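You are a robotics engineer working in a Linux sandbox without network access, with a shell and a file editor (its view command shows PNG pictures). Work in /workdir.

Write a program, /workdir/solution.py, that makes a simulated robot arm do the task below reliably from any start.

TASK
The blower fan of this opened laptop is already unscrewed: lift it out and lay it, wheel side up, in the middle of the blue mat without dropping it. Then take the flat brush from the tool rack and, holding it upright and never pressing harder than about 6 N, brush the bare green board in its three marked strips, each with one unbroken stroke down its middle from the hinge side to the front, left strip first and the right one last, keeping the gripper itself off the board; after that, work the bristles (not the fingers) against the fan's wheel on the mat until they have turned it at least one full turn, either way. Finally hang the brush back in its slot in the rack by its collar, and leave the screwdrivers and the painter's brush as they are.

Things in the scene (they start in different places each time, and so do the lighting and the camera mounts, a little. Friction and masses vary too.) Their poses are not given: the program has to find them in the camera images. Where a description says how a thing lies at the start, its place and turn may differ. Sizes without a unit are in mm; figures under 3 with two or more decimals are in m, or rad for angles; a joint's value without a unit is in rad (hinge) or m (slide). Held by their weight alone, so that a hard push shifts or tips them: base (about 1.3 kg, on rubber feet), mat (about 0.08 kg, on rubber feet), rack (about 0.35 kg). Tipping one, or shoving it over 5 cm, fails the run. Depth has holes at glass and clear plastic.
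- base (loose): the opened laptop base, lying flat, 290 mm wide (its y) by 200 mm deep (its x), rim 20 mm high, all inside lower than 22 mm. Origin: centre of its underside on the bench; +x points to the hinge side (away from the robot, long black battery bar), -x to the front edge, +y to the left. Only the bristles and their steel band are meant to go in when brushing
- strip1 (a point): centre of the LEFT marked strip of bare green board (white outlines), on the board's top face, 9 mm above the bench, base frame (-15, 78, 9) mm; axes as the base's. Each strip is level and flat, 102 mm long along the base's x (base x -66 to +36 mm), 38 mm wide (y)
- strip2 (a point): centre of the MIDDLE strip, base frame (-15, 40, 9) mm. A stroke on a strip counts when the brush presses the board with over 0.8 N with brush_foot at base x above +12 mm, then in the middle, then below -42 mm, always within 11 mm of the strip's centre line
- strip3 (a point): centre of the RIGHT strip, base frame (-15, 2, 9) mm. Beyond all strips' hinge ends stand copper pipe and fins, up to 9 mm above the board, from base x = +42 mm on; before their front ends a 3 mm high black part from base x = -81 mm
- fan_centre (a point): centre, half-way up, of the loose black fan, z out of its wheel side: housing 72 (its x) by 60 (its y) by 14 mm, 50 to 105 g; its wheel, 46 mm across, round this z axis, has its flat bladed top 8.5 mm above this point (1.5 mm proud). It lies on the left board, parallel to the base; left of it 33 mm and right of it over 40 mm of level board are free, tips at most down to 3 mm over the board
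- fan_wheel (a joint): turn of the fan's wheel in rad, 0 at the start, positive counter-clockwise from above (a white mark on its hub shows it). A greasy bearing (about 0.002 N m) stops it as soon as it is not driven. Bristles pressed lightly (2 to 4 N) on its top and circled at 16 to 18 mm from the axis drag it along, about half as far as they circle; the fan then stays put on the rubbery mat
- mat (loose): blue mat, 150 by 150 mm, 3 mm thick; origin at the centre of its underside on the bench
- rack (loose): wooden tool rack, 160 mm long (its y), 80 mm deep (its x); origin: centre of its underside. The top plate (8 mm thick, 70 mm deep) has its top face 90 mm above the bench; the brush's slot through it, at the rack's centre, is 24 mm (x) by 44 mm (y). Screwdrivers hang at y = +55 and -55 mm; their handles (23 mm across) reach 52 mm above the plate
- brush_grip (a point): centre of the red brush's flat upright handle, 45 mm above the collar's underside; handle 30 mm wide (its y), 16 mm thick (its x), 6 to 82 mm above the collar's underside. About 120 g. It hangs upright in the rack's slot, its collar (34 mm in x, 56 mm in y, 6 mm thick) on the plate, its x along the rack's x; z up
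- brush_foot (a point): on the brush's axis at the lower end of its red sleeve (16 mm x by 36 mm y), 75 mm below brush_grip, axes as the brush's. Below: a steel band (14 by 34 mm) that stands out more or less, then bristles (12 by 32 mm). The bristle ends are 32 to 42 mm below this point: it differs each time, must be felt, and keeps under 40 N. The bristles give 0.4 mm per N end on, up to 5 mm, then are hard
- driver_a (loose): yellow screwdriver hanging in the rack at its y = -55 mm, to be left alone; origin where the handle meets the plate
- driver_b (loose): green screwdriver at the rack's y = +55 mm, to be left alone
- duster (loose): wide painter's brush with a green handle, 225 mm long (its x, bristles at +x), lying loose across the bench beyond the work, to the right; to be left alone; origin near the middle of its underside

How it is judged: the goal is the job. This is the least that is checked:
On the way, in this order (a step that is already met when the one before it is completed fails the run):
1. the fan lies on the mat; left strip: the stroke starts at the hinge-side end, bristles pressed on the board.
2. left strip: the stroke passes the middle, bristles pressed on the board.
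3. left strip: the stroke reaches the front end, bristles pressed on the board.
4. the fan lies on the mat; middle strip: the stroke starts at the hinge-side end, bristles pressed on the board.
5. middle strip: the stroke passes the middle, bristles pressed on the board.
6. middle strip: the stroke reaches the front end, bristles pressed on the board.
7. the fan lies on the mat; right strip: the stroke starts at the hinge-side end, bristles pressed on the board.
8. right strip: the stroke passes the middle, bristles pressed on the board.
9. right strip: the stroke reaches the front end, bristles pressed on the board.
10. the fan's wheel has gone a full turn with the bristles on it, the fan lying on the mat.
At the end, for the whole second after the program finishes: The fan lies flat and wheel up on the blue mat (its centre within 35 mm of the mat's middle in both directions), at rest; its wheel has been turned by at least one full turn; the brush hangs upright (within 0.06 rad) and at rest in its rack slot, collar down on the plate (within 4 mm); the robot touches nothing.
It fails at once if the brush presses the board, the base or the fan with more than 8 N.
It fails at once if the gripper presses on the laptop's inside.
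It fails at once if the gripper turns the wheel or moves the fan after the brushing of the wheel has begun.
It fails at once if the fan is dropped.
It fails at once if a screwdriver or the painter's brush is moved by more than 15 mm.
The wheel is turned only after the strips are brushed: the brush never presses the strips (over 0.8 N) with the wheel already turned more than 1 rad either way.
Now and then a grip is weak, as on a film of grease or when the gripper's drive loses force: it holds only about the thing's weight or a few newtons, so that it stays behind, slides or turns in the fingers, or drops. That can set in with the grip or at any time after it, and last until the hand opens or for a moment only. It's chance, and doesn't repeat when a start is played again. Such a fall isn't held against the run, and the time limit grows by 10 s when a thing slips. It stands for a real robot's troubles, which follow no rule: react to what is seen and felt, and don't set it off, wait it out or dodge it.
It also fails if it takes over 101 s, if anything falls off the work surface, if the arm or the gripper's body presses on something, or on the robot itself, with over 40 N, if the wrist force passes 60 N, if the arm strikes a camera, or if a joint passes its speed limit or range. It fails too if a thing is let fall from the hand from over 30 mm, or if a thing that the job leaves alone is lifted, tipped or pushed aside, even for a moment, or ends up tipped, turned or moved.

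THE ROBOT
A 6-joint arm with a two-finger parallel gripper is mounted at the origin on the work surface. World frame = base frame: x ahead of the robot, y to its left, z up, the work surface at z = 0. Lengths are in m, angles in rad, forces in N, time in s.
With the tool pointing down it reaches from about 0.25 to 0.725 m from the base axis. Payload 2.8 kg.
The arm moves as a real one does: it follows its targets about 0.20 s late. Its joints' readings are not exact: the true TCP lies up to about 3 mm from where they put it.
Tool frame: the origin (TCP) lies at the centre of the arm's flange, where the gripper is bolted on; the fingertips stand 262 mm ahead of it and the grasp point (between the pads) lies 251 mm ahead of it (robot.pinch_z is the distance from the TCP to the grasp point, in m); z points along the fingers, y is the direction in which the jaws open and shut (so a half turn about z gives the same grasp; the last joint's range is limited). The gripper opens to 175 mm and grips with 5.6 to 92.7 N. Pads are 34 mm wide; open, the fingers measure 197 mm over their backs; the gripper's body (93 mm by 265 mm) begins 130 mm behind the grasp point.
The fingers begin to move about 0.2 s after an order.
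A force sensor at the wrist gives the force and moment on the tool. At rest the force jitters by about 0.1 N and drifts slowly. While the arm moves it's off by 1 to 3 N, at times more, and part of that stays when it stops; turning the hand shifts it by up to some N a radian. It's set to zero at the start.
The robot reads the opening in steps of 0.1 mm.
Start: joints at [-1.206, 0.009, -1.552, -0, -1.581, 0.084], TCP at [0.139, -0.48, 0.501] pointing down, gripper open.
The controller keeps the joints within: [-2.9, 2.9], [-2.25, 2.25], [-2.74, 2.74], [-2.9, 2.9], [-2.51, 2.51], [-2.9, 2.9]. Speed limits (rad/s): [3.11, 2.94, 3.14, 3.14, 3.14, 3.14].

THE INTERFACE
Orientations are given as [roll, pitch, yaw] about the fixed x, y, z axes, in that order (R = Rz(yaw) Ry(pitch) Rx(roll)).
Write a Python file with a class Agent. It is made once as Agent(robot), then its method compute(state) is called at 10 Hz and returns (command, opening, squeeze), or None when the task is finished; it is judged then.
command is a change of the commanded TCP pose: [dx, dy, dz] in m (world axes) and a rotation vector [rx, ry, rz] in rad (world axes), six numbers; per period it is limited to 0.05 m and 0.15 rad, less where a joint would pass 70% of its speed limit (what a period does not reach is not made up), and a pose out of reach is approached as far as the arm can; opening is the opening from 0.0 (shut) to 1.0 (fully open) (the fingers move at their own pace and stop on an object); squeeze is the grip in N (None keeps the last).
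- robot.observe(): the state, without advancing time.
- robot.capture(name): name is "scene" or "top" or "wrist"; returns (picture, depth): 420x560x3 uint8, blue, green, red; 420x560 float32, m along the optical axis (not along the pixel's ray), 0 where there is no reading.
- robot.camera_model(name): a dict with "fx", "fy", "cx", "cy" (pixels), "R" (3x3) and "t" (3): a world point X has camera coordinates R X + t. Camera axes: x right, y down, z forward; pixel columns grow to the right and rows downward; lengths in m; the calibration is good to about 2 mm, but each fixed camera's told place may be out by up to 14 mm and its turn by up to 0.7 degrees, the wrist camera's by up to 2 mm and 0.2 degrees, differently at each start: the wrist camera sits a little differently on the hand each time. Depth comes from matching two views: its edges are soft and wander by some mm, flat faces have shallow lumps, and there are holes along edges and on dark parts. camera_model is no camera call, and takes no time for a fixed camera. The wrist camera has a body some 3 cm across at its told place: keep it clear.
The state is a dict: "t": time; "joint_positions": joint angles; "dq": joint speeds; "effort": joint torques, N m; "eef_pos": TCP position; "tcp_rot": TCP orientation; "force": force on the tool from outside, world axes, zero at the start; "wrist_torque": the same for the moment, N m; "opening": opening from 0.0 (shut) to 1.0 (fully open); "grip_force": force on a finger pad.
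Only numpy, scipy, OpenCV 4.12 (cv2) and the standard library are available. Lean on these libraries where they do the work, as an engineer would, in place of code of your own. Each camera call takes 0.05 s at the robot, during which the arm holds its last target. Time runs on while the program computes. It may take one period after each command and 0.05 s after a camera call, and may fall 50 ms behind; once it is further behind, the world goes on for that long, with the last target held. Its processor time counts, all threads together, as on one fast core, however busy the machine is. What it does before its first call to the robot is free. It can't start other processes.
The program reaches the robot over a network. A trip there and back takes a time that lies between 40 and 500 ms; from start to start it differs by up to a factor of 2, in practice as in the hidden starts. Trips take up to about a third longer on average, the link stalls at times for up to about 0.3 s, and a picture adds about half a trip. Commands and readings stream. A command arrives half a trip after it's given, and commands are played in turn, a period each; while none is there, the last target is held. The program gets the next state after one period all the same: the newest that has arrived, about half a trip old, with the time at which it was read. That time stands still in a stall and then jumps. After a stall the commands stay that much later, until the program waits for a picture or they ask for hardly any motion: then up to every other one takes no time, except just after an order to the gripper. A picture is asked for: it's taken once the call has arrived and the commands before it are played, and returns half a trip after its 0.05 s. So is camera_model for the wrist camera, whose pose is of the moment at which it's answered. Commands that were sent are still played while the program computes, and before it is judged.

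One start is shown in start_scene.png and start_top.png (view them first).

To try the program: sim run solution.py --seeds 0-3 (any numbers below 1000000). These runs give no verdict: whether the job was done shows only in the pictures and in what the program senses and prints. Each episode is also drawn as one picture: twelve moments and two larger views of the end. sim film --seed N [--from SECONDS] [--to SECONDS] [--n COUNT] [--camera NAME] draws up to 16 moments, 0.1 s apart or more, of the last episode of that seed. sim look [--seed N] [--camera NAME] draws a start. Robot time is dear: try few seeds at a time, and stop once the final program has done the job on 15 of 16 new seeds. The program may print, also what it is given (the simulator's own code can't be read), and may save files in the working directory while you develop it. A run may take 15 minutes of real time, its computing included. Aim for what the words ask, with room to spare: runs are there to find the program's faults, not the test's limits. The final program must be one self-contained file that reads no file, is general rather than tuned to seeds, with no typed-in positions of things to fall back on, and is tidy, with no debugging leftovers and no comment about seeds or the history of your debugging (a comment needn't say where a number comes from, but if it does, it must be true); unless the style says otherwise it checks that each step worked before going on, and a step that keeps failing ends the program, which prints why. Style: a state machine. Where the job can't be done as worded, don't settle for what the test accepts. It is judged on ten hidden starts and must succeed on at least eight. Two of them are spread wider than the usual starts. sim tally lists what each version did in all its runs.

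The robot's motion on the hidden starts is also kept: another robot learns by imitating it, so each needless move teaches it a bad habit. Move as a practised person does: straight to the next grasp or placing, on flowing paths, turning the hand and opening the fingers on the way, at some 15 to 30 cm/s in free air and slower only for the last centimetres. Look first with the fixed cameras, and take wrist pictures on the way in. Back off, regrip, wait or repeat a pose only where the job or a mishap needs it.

View /workdir/start_scene.png

View /workdir/start_top.png

```bash
cd /workdir; ls -la; sim --help; sim run --help; sim film --help; sim look --help; nproc; python3 -V
```

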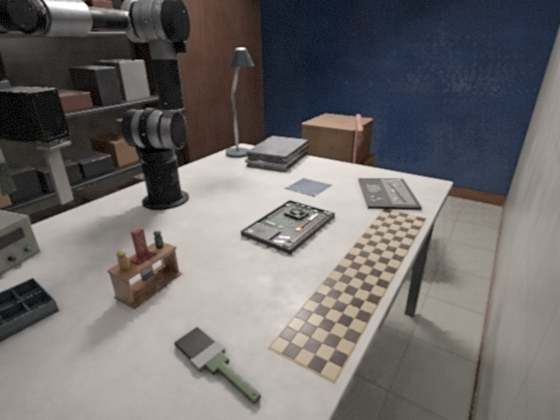

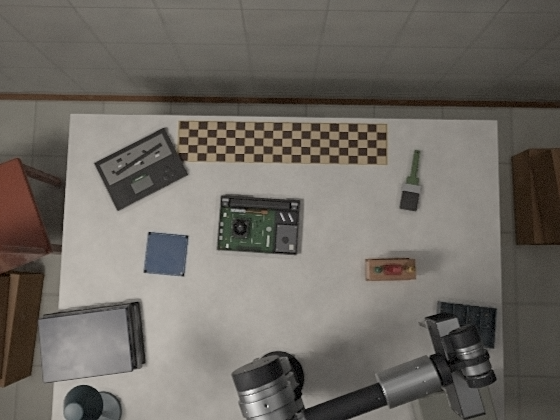

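```text
total 628
drwxr-xr-x  3 agent agent   4096 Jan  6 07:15 .
drwxr-xr-x 23 root  root    4096 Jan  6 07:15 ..
drwxr-xr-x  2 agent agent   4096 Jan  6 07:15 pics
-rw-r--r--  1 agent agent 319388 Jan  1  1970 start_scene.png
-rw-r--r--  1 agent agent 310805 Jan  1  1970 start_top.png
usage: sim [-h] {run,look,film,tally} ...

positional arguments:
  {run,look,film,tally}

options:
  -h, --help            show this help message and exit
usage: sim run [-h] [--seeds SEEDS] [--film] program

positional arguments:
  program

options:
  -h, --help     show this help message and exit
  --seeds SEEDS
  --film
usage: sim film [-h] [--seed SEED] [--from START] [--to STOP] [--n N]
                [--camera CAMERA]

options:
  -h, --help       show this help message and exit
  --seed SEED
  --from START
  --to STOP
  --n N
  --camera CAMERA
usage: sim look [-h] [--seed SEED] [--camera CAMERA]

options:
  -h, --help       show this help message and exit
  --seed SEED
  --camera CAMERA
4
Python 3.13.15
```

```bash
cd /workdir; mkdir -p d; cat > probe.py <<'E'
import numpy as np, pickle, time, os
class Agent:
    def __init__(s, robot):
        s.r=robot
        print([a for a in dir(robot) if not a.startswith('_')], robot.pinch_z)
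        st=robot.observe(); print(st)
        out={'st':st}
        for n in ('top','scene','wrist'):
            out[n]=(robot.capture(n), robot.camera_model(n)); print(n,out[n][1], robot.observe()['t'])
        k=len(os.listdir('/workdir/d'))
        pickle.dump(out,open('/workdir/d/p%d_%d.pkl'%(k,int(time.time()*1000)%100000),'wb'))
    def compute(s,st):
        print(st['t']); return None
E
sim run probe.py --seeds 0-3; ls d pics
```

```text
seed 0: ran (2.24 s)
  peaks (forces smoothed over 0.04 s; joint_speed as a share of its limit): {'wrist_N': 0.03, 'joint_speed': 0.0}
  printed:
    ['Unreachable', 'camera_model', 'capture', 'observe', 'pinch_z'] 0.2509
    {'t': 0.0, 'joint_positions': array([-1.20641415e+00,  8.91883801e-03, -1.55231313e+00,  1.18192595e-04,
           -1.58089930e+00,  8.35626874e-02]), 'dq': array([ 0.00156693, -0.0011195 , -0.00315967, -0.00164529, -0.00216642,
           -0.00017691]), 'effort': array([ 3.81077422e-03, -2.59698140e+01,  3.14184468e+01, -1.55314861e+00,
           -4.73130298e-03,  1.84565694e-03]), 'eef_pos': array([ 0.13858635, -0.48048167,  0.50064714]), 'tcp_rot': array([-3.14151983e+00,  5.46598570e-04, -1.28997566e+00]), 'force': array([0., 0., 0.]), 'wrist_torque': array([-3.04452123e-05, -4.28373864e-04,  2.59127805e-04]), 'grip_force': 0.0, 'opening': 1.0003486909797643}
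    top {'fx': 536.4640089915342, 'fy': 536.4640089915342, 'cx': 273.8718426191209, 'cy': 207.3259918717106, 'R': array([[ 5.39093120e-03, -9.99985427e-01, -2.89787178e-04],
           [-9.95623833e-01, -5.34038061e-03, -9.32987908e-02],
           [ 9.32958836e-02,  7.91486383e-04, -9.95638113e-01]]), 't': array([-1.64406627e-03,  5.81427814e-01,  1.93121291e+00])} 0.1833
    scene {'fx': 346.3531454771695, 'fy': 346.3531454771695, 'cx': 279.89599602941547, 'cy': 205.62840263071328, 'R': array([[ 0.84725866,  0.5311647 ,  0.0041007 ],
           [ 0.23912912, -0.37451773, -0.89585363],
           [-0.47431005,  0.76000035, -0.44433034]]), 't': array([-0.47798937, -0.03912111,  1.41619377])} 0.4417
    wrist {'fx': 426.26119764684887, 'fy': 426.26119764684887, 'cx': 277.2495945812932, 'cy': 215.4479060023531, 'R': array([[-9.60955769e-01, -2.76701691e-01,  4.30201071e-04],
           [-2.70365499e-01,  9.39279395e-01,  2.11321356e-01],
           [-5.88770555e-02,  2.02954164e-01, -9.77416543e-01]]), 't': array([-0.00439974,  0.46231524,  0.59113457])} 0.8583
    0.8583
seed 1: ran (2.07 s)
  peaks (forces smoothed over 0.04 s; joint_speed as a share of its limit): {'wrist_N': 0.03, 'joint_speed': 0.0}
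  printed:
    ['Unreachable', 'camera_model', 'capture', 'observe', 'pinch_z'] 0.2509
    {'t': 0.0, 'joint_positions': array([-1.20639670e+00,  8.93483148e-03, -1.55233747e+00,  1.00821518e-04,
           -1.58089437e+00,  8.36088476e-02]), 'dq': array([-0.00082398,  0.00056593, -0.00264973, -0.00035022,  0.00448674,
            0.00283987]), 'effort': array([ 4.81484719e-03, -2.59758856e+01,  3.14207385e+01, -1.55246099e+00,
            3.85229435e-04,  4.30536112e-03]), 'eef_pos': array([ 0.13859263, -0.48048079,  0.500628  ]), 'tcp_rot': array([-3.14154013e+00,  5.80428981e-04, -1.29000454e+00]), 'force': array([0., 0., 0.]), 'wrist_torque': array([0.0049651 , 0.00330987, 0.0018709 ]), 'grip_force': 0.0, 'opening': 1.0003486909797643}
    top {'fx': 536.4640089915342, 'fy': 536.4640089915342, 'cx': 273.8718426191209, 'cy': 207.3259918717106, 'R': array([[ 0.01458533, -0.99985283,  0.00903261],
           [-0.99517993, -0.0153921 , -0.09685033],
           [ 0.09697511, -0.00757648, -0.99525797]]), 't': array([3.26242069e-04, 5.75783145e-01, 1.90584671e+00])} 0.1583
    scene {'fx': 346.3531454771695, 'fy': 346.3531454771695, 'cx': 279.89599602941547, 'cy': 205.62840263071328, 'R': array([[ 0.86181956,  0.50700798, -0.01448959],
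           [ 0.22824472, -0.41316826, -0.88158739],
           [-0.45295849,  0.75646209, -0.47179839]]), 't': array([-0.50407351, -0.06216114,  1.37993652])} 0.375
    wrist {'fx': 426.26119764684887, 'fy': 426.26119764684887, 'cx': 277.2495945812932, 'cy': 215.4479060023531, 'R': array([[-9.60955787e-01, -2.76701627e-01,  4.30310579e-04],
           [-2.70365395e-01,  9.39279351e-01,  2.11321681e-01],
           [-5.88772350e-02,  2.02954452e-01, -9.77416473e-01]]), 't': array([-0.00439851,  0.46231536,  0.59113378])} 0.7167
    0.7167
seed 2: ran (2.18 s)
  peaks (forces smoothed over 0.04 s; joint_speed as a share of its limit): {'wrist_N': 0.03, 'joint_speed': 0.0}
  printed:
    ['Unreachable', 'camera_model', 'capture', 'observe', 'pinch_z'] 0.2509
    {'t': 0.0, 'joint_positions': array([-1.20637321e+00,  8.93542881e-03, -1.55232624e+00,  1.16565193e-04,
           -1.58091336e+00,  8.36228483e-02]), 'dq': array([-0.00125514, -0.00159273,  0.00250137,  0.00104113,  0.00281144,
           -0.0027192 ]), 'effort': array([ 3.82740774e-03, -2.59799670e+01,  3.14182659e+01, -1.55324092e+00,
           -4.31116703e-03, -3.34170275e-03]), 'eef_pos': array([ 0.13860567, -0.48047575,  0.50063247]), 'tcp_rot': array([-3.14152514e+00,  5.90075474e-04, -1.28999489e+00]), 'force': array([0., 0., 0.]), 'wrist_torque': array([-7.62198671e-05,  7.21320071e-04,  5.43942742e-04]), 'grip_force': 0.0, 'opening': 1.0003486909797643}
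    top {'fx': 536.4640089915342, 'fy': 536.4640089915342, 'cx': 273.8718426191209, 'cy': 207.3259918717106, 'R': array([[ 1.12906860e-03, -9.99776073e-01, -2.11312229e-02],
           [-9.95350531e-01,  9.11628957e-04, -9.63145324e-02],
           [ 9.63122288e-02,  2.11417197e-02, -9.95126616e-01]]), 't': array([0.03217746, 0.58023806, 1.91552486])} 0.2333
    scene {'fx': 346.3531454771695, 'fy': 346.3531454771695, 'cx': 279.89599602941547, 'cy': 205.62840263071328, 'R': array([[ 0.85959795,  0.51069159,  0.01689571],
           [ 0.23568554, -0.36693465, -0.89989516],
           [-0.45336927,  0.7775301 , -0.43577889]]), 't': array([-0.50679629, -0.01961453,  1.35815154])} 0.4667
    wrist {'fx': 426.26119764684887, 'fy': 426.26119764684887, 'cx': 277.2495945812932, 'cy': 215.4479060023531, 'R': array([[-9.60955738e-01, -2.76701799e-01,  4.30063367e-04],
           [-2.70365634e-01,  9.39279360e-01,  2.11321338e-01],
           [-5.88769439e-02,  2.02954177e-01, -9.77416548e-01]]), 't': array([-0.00439557,  0.46231687,  0.59113205])} 0.8083
    0.8083
seed 3: ran (1.89 s)
  peaks (forces smoothed over 0.04 s; joint_speed as a share of its limit): {'wrist_N': 0.03, 'joint_speed': 0.0}
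  printed:
    ['Unreachable', 'camera_model', 'capture', 'observe', 'pinch_z'] 0.2509
    {'t': 0.0, 'joint_positions': array([-1.20639014e+00,  8.93228874e-03, -1.55234367e+00,  1.14581951e-04,
           -1.58087088e+00,  8.35996522e-02]), 'dq': array([-1.82453062e-03,  1.68393259e-03,  6.81093663e-04,  1.72937439e-03,
            3.34441842e-05, -1.90726312e-03]), 'effort': array([-4.79053552e-05, -2.59868242e+01,  3.14172227e+01, -1.54804630e+00,
           -2.12623102e-03, -6.70416991e-04]), 'eef_pos': array([ 0.13859836, -0.48048103,  0.5006255 ]), 'tcp_rot': array([-3.14152475e+00,  5.61822434e-04, -1.28998865e+00]), 'force': array([0., 0., 0.]), 'wrist_torque': array([-0.00390874,  0.00061222,  0.00297973]), 'grip_force': 0.0, 'opening': 1.0003486909797643}
    top {'fx': 536.4640089915342, 'fy': 536.4640089915342, 'cx': 273.8718426191209, 'cy': 207.3259918717106, 'R': array([[ 0.01524095, -0.99987814,  0.00337934],
           [-0.99749623, -0.01543789, -0.06901401],
           [ 0.06905777, -0.00231904, -0.99760997]]), 't': array([-0.02502648,  0.55736475,  1.96011155])} 0.125
    scene {'fx': 346.3531454771695, 'fy': 346.3531454771695, 'cx': 279.89599602941547, 'cy': 205.62840263071328, 'R': array([[ 0.8499862 ,  0.52679866, -0.00257458],
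           [ 0.23278476, -0.37997188, -0.89522769],
           [-0.47258302,  0.76033186, -0.44560156]]), 't': array([-0.48984967, -0.03258823,  1.37894688])} 0.2917
    wrist {'fx': 426.26119764684887, 'fy': 426.26119764684887, 'cx': 277.2495945812932, 'cy': 215.4479060023531, 'R': array([[-9.60955728e-01, -2.76701832e-01,  4.30260439e-04],
           [-2.70365576e-01,  9.39279191e-01,  2.11322163e-01],
           [-5.88773642e-02,  2.02954915e-01, -9.77416369e-01]]), 't': array([-0.00439857,  0.46231553,  0.59113406])} 0.5583
    0.5583
4 run
d:
p0_62836.pkl
p1_63169.pkl
p2_63205.pkl
p3_63260.pkl

pics:
```

```bash
cd /workdir; cat > v.py <<'E'
import pickle,glob,cv2,numpy as np
from scipy.spatial.transform import Rotation as Ro
def cloud(d,m):
    v,u=np.mgrid[:d.shape[0],:d.shape[1]]
    P=np.stack([(u-m['cx'])/m['fx']*d,(v-m['cy'])/m['fy']*d,d],-1)
    return (P-m['t'])@m['R']
rows=[]
for f in sorted(glob.glob('d/p*.pkl')):
    o=pickle.load(open(f,'rb'))
    (im,d),m=o['top']
    P=cloud(d,m)
    z=P[...,2]
    h=cv2.applyColorMap(np.clip((z+0.03)/0.15*255,0,255).astype(np.uint8),cv2.COLORMAP_TURBO); h[d==0]=0
    rows.append(cv2.resize(np.hstack([im[100:330,60:500],h[100:330,60:500]]),None,fx=2,fy=2,interpolation=cv2.INTER_CUBIC))
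    m=o['wrist'][1]; st=o['st']; Rt=Ro.from_euler('xyz',st['tcp_rot']).as_matrix()
    C=-m['R'].T@m['t']; print(Rt.T@(C-st['eef_pos']), (Rt.T@m['R'].T).round(4))
cv2.imwrite('a.png',np.vstack(rows))
(im,d),m=o['wrist'];cv2.imwrite('b.png',im)
E
python3 v.py; ls -R pics . | head -40
```

View /workdir/a.png

View /workdir/b.png

```text
[0.07673262 0.00446463 0.0204936 ] [[-4.000e-04 -9.775e-01 -2.108e-01]
 [ 1.000e+00 -5.000e-04  4.000e-04]
 [-5.000e-04 -2.108e-01  9.775e-01]]
[0.07673443 0.0044577  0.0204947 ] [[-4.000e-04 -9.775e-01 -2.108e-01]
 [ 1.000e+00 -5.000e-04  4.000e-04]
 [-5.000e-04 -2.108e-01  9.775e-01]]
[0.07673676 0.00446975 0.02050016] [[-4.000e-04 -9.775e-01 -2.107e-01]
 [ 1.000e+00 -5.000e-04  4.000e-04]
 [-5.000e-04 -2.107e-01  9.775e-01]]
[0.07673441 0.00445529 0.02051536] [[-5.000e-04 -9.775e-01 -2.108e-01]
 [ 1.000e+00 -6.000e-04  4.000e-04]
 [-5.000e-04 -2.108e-01  9.775e-01]]
.:
a.png
b.png
d
pics
probe.py
start_scene.png
start_top.png
v.py

./d:
p0_62836.pkl
p1_63169.pkl
p2_63205.pkl
p3_63260.pkl

./pics:

pics:
```

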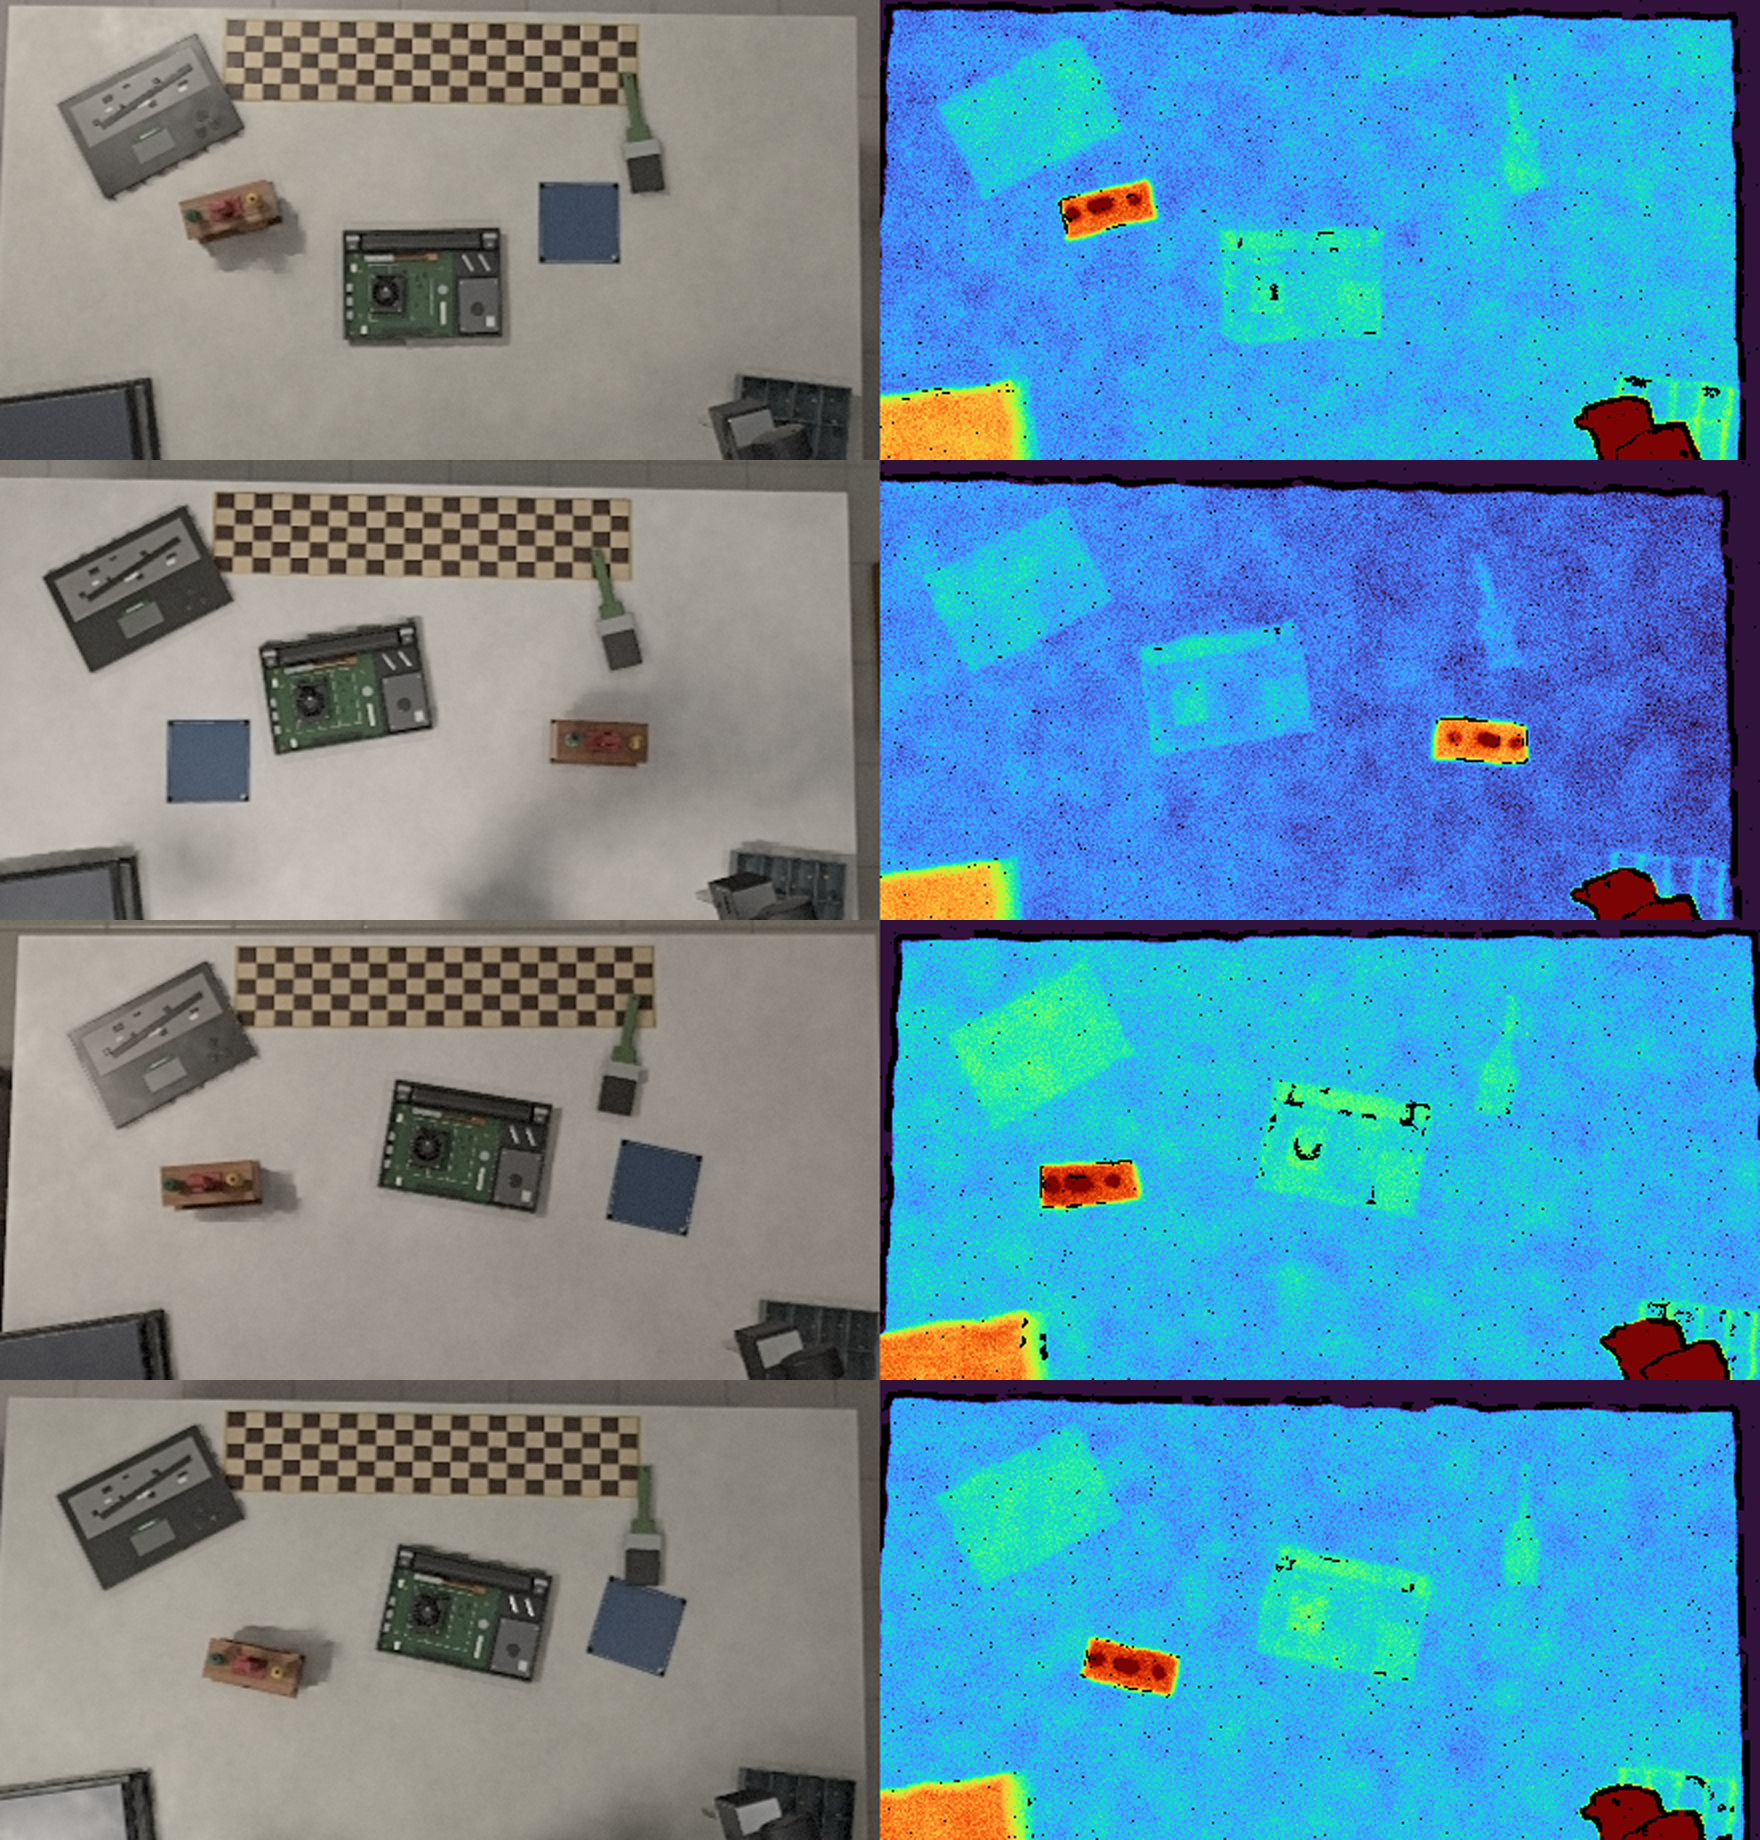

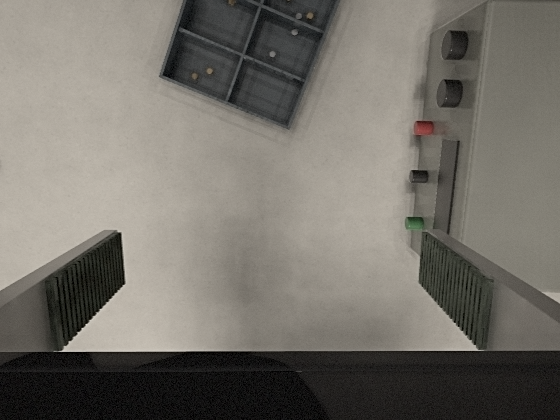

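```bash
cd /workdir; cat > v2.py <<'E'
import pickle,glob,cv2,numpy as np
from v import cloud
rows=[]
for f in sorted(glob.glob('d/p*.pkl')):
    o=pickle.load(open(f,'rb'))
    (im,d),m=o['top']
    hsv=cv2.cvtColor(cv2.GaussianBlur(im,(3,3),0),cv2.COLOR_BGR2HSV)
    lab=cv2.cvtColor(cv2.GaussianBlur(im,(3,3),0),cv2.COLOR_BGR2LAB)
    H,S,V=[hsv[...,i] for i in range(3)]
    rows.append(cv2.resize(np.hstack([im[130:300,130:450],cv2.applyColorMap((H*1.4).astype(np.uint8),cv2.COLORMAP_HSV)[130:300,130:450]*(S>50)[130:300,130:450,None].astype(np.uint8)]),None,fx=3,fy=3,interpolation=cv2.INTER_CUBIC))
    P=cloud(d,m)
    for n,mk in (('g',(H>45)&(H<85)&(S>60)),('b',(H>98)&(H<118)&(S>70)),('r',((H<5)|(H>170))&(S>100))):
        k,l,s,c=cv2.connectedComponentsWithStats(mk.astype(np.uint8))
        for i in range(1,k):
            if s[i,4]>20: print(f,n,s[i,4],np.median(P[(l==i)&(d>0)],0).round(3),np.median(hsv[l==i],0))
cv2.imwrite('a.png',np.vstack(rows))
E
python3 v2.py
```

View /workdir/a.png

```text
[0.07673262 0.00446463 0.0204936 ] [[-4.000e-04 -9.775e-01 -2.108e-01]
 [ 1.000e+00 -5.000e-04  4.000e-04]
 [-5.000e-04 -2.108e-01  9.775e-01]]
[0.07673443 0.0044577  0.0204947 ] [[-4.000e-04 -9.775e-01 -2.108e-01]
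 [ 1.000e+00 -5.000e-04  4.000e-04]
 [-5.000e-04 -2.108e-01  9.775e-01]]
[0.07673676 0.00446975 0.02050016] [[-4.000e-04 -9.775e-01 -2.107e-01]
 [ 1.000e+00 -5.000e-04  4.000e-04]
 [-5.000e-04 -2.107e-01  9.775e-01]]
[0.07673441 0.00445529 0.02051536] [[-5.000e-04 -9.775e-01 -2.108e-01]
 [ 1.000e+00 -6.000e-04  4.000e-04]
 [-5.000e-04 -2.108e-01  9.775e-01]]
d/p0_62836.pkl g 27 [0.446 0.106 0.011] [52. 62. 78.]
d/p0_62836.pkl b 1198 [ 0.549 -0.295  0.009] [108.  80.  91.]
d/p0_62836.pkl r 93 [0.557 0.336 0.107] [  3. 129. 102.]
d/p1_63169.pkl g 248 [0.556 0.153 0.002] [55. 64. 89.]
d/p1_63169.pkl g 130 [ 0.539  0.27  -0.   ] [53. 63. 86.]
d/p1_63169.pkl b 26836 [ 1.429 -0.016 -0.331] [111. 106.  86.]
d/p1_63169.pkl b 685 [ 0.443  0.4   -0.003] [107.  73. 110.]
d/p1_63169.pkl r 112 [ 0.458 -0.287  0.112] [  2. 138.  90.]
d/p2_63205.pkl g 218 [0.542 0.08  0.018] [51. 65. 69.]
d/p2_63205.pkl g 514 [ 0.543 -0.037  0.015] [52.5 67.  69. ]
d/p2_63205.pkl b 1231 [ 0.488 -0.376  0.01 ] [108.  81.  74.]
d/p2_63205.pkl r 75 [0.489 0.411 0.151] [  3. 136. 101.]
d/p3_63260.pkl g 38 [0.587 0.045 0.017] [55. 63. 73.]
d/p3_63260.pkl g 50 [ 0.57  -0.101  0.017] [52.5 63.  76.5]
d/p3_63260.pkl g 186 [ 0.515 -0.062  0.015] [57. 63. 75.]
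d/p3_63260.pkl g 56 [0.518 0.059 0.015] [53. 64. 72.]
d/p3_63260.pkl b 544 [ 0.535 -0.354  0.009] [108.  74.  88.]
d/p3_63260.pkl r 92 [0.447 0.306 0.143] [  3. 130. 118.]
```

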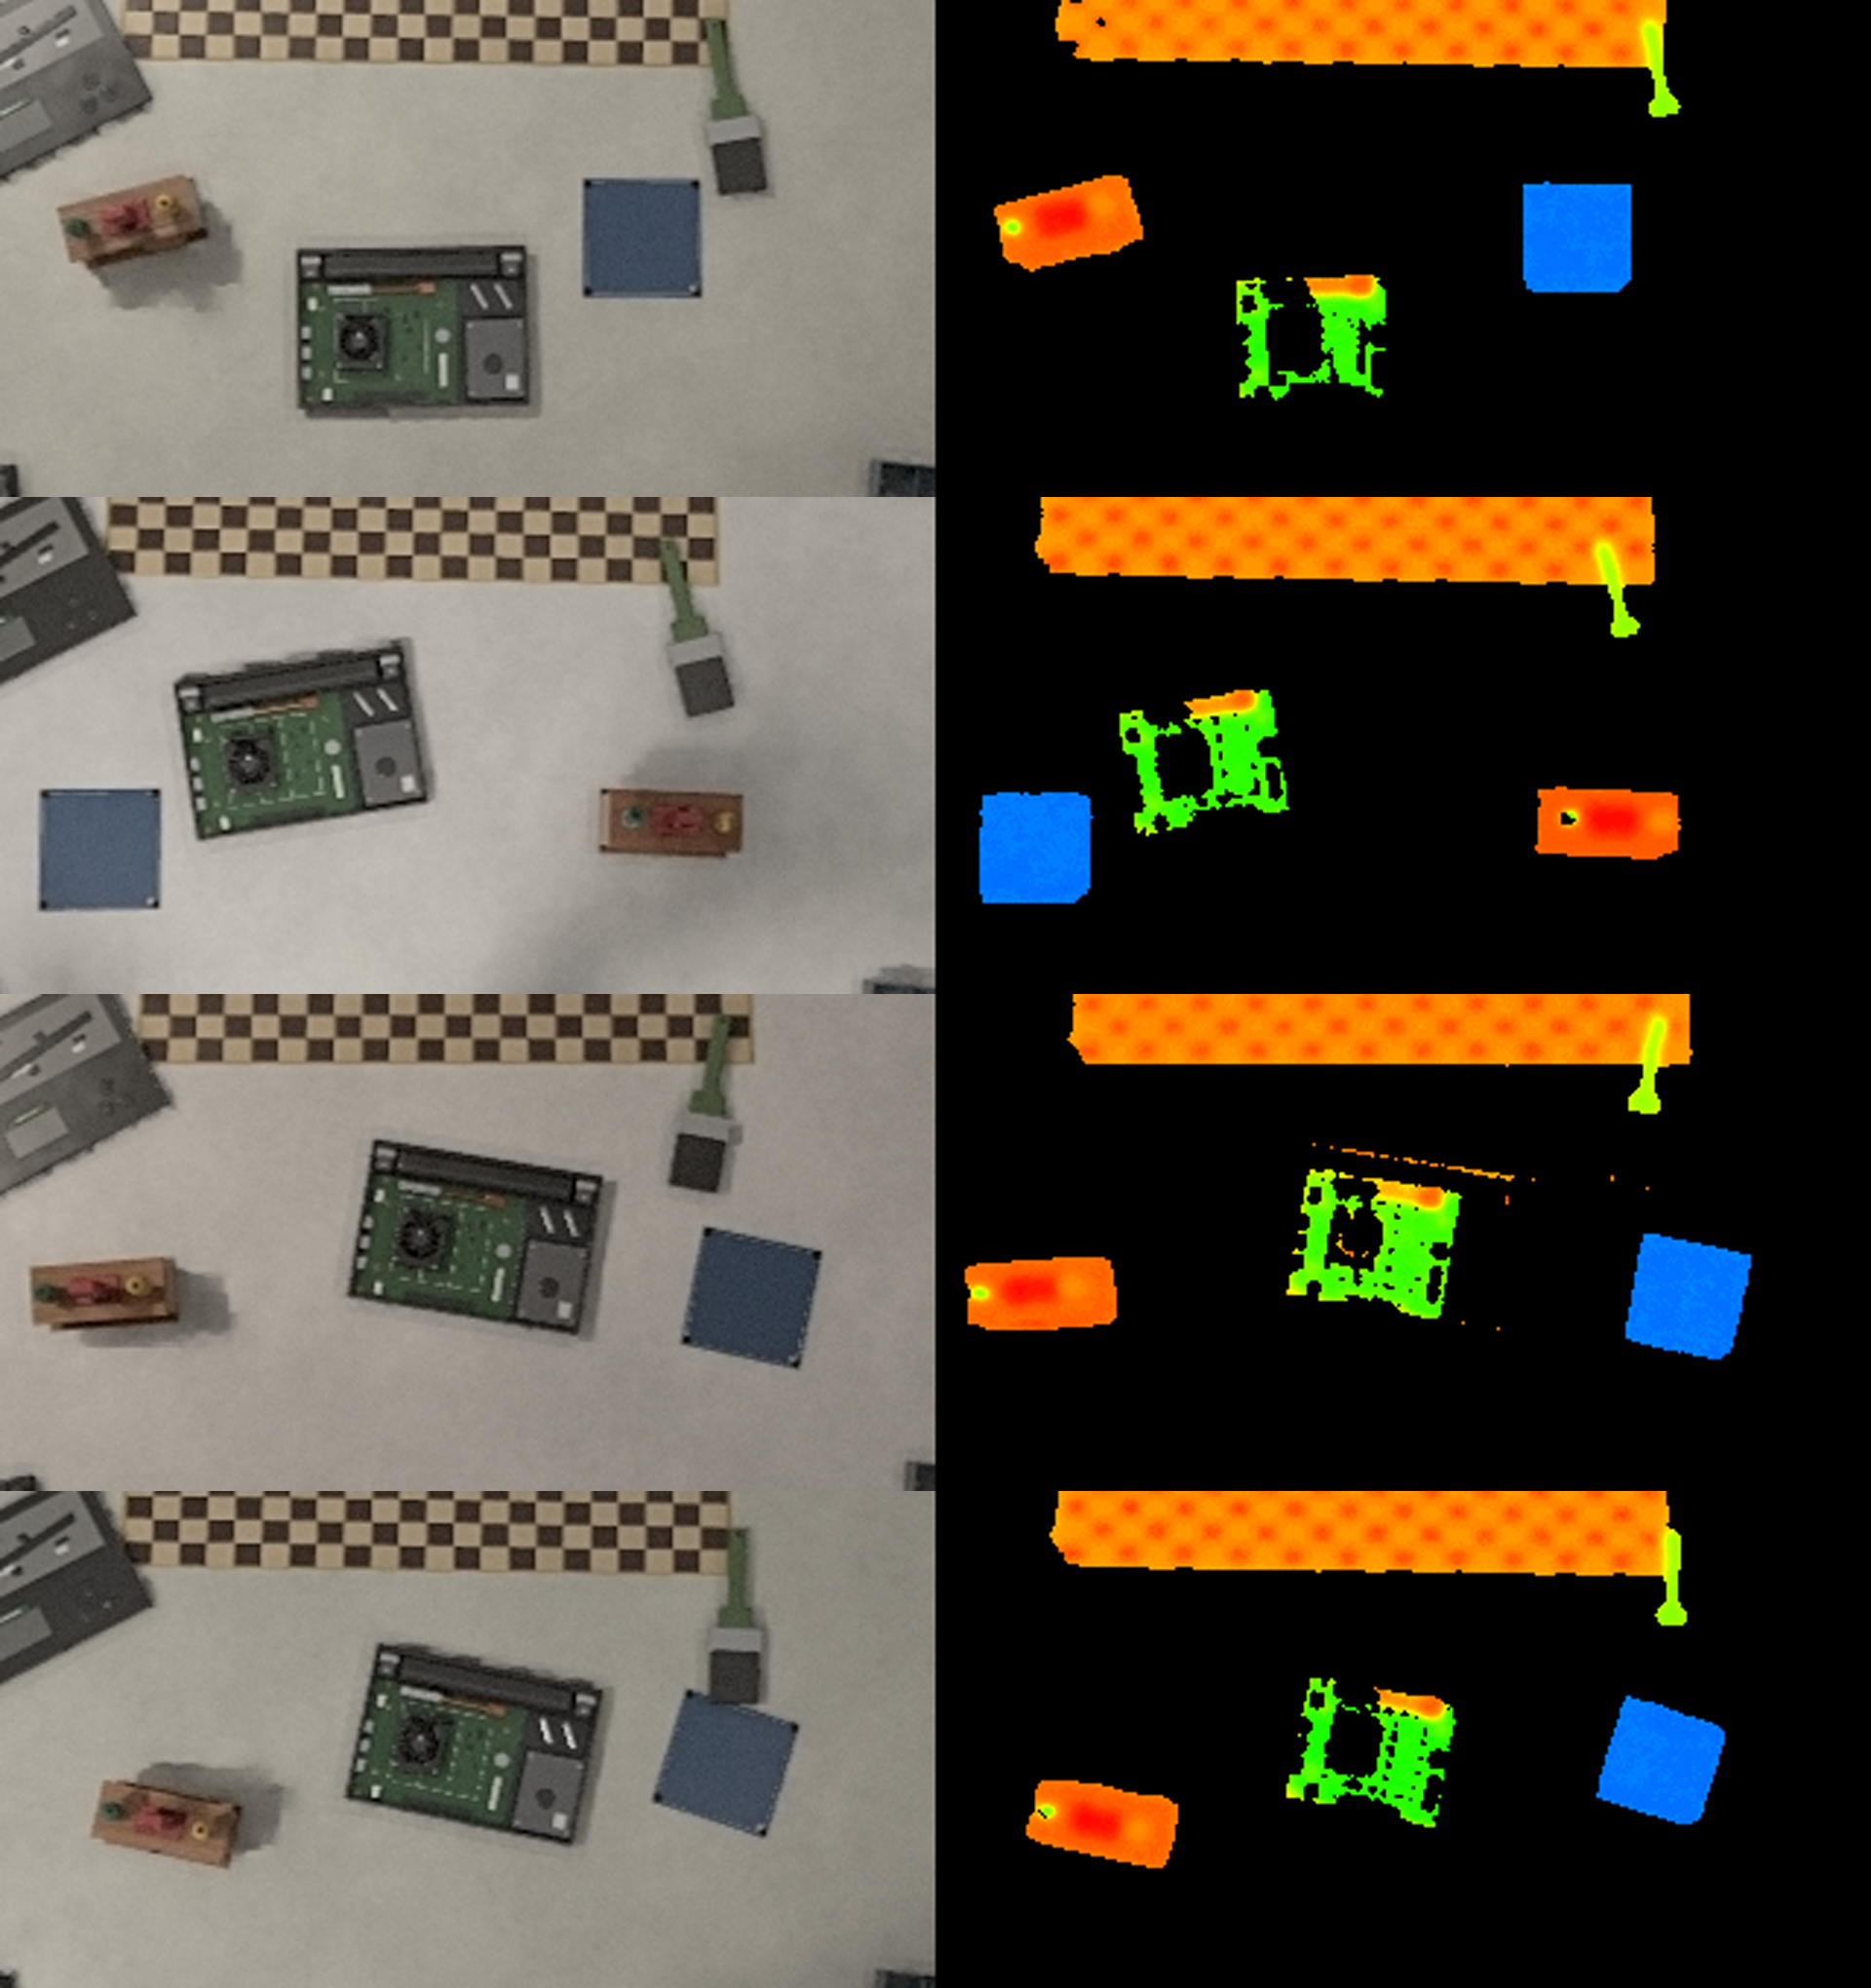

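```bash
cd /workdir; cat > probe2.py <<'E'
import numpy as np, pickle, time, os, cv2
from scipy.spatial.transform import Rotation as Ro
def cloud(d,m):
    v,u=np.mgrid[:d.shape[0],:d.shape[1]]
    P=np.stack([(u-m['cx'])/m['fx']*d,(v-m['cy'])/m['fy']*d,d],-1)
    return (P-m['t'])@m['R']
class Agent:
    def __init__(s, robot):
        s.r=robot; s.log=[]; s.pics={}; s.g=s.run(); s.op=1.0
    def snap(s,n,c='wrist'):
        s.pics[n]=(s.r.capture(c), s.r.camera_model(c), s.r.observe())
    def move(s,p,yaw,v=0.25,wait=6):
        p0=s.p.copy(); y0=s.yaw; p=np.array(p,float)
        n=int(np.ceil(10*max(np.linalg.norm(p-p0)/v*1.5,abs(yaw-y0)*1.5/1.2,0.5)))
        for i in range(1,n+1):
            u=i/n; u=u*u*(3-2*u)
            q=p0+u*(p-p0); y=y0+u*(yaw-y0)
            c=np.r_[q-s.p,0,0,y-s.yaw]; s.p=q; s.yaw=y
            yield c
        for i in range(wait): yield np.zeros(6)
    def run(s):
        s.p=s.st['eef_pos'].copy(); s.yaw=s.st['tcp_rot'][2]
        s.snap('top','top'); (im,d),m,_=s.pics['top']; P=cloud(d,m)
        H,S,V=cv2.split(cv2.cvtColor(cv2.GaussianBlur(im,(3,3),0),cv2.COLOR_BGR2HSV))
        ok=(d>0)&(P[...,0]>.3)&(P[...,0]<.68)&(abs(P[...,1])<.55)&(P[...,2]>-.05)
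        g=np.median(P[ok&(H>47)&(H<85)&(S>45)],0); b=np.median(P[ok&(H>98)&(H<118)&(S>65)],0); r=np.median(P[ok&((H<5)|(H>170))&(S>100)&(P[...,2]>.07)],0)
        print(g,b,r)
        s.op=0.5
        yield from s.move([g[0]-.02,g[1],.262+.2],0); s.snap('base_hi')
        yield from s.move([g[0]-.02,g[1]+.03,.262+.10],0); s.snap('base_lo')
        yield from s.move([g[0]-.02,g[1]+.03,.262+.05],0); s.snap('base_lo2')
        yield from s.move([g[0]-.1,g[1]+.03,.262+.05],0,v=.08)
        yield from s.move([g[0]-.02,g[1]+.03,.262+.05],0,v=.05)
        yield from s.move([g[0]-.02,g[1]+.03,.262+.04],0,v=.004)
        yield from s.move([b[0],b[1],.262+.1],0); s.snap('mat')
        s.op=0.3
        yield from s.move([g[0],g[1],.262+.25],0,wait=0)
        yw=np.sign(r[1])*np.pi/2
        yield from s.move([r[0],r[1],.262+.24],yw); s.snap('rack')
        yield from s.move([r[0],r[1],.262+.20],0); s.snap('rack0')
        pickle.dump((s.pics,s.log),open('/workdir/d/q_%.3f.pkl'%g[0],'wb'))
    def compute(s,st):
        s.st=st
        c=next(s.g,None)
        if c is None: return None
        s.log.append((st,s.p.copy(),s.yaw))
        return c,s.op,20
E
sim run probe2.py --seeds 1-2; ls d pics
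```

```text
seed 1: ran (30.57 s)
  peaks (forces smoothed over 0.04 s; joint_speed as a share of its limit): {'wrist_N': 1.6, 'joint_speed': 0.37}
  printed:
    [0.52270661 0.17706198 0.00182172] [ 0.42142066  0.40549281 -0.00269811] [ 0.4582838  -0.28707426  0.11216531]
seed 2: ran (31.39 s)
  peaks (forces smoothed over 0.04 s; joint_speed as a share of its limit): {'wrist_N': 1.67, 'joint_speed': 0.37}
  printed:
    [ 0.53554444 -0.01348401  0.01639944] [ 0.48823802 -0.37588575  0.01016615] [0.48916189 0.41090203 0.15082891]
seed 1 drawn, picture: /workdir/pics/film_6_1.png
seed 2 drawn, picture: /workdir/pics/film_6_2.png
2 run
d:
p0_62836.pkl
p1_63169.pkl
p2_63205.pkl
p3_63260.pkl
q_0.523.pkl
q_0.536.pkl

pics:
film_6_1.png
film_6_2.png
```

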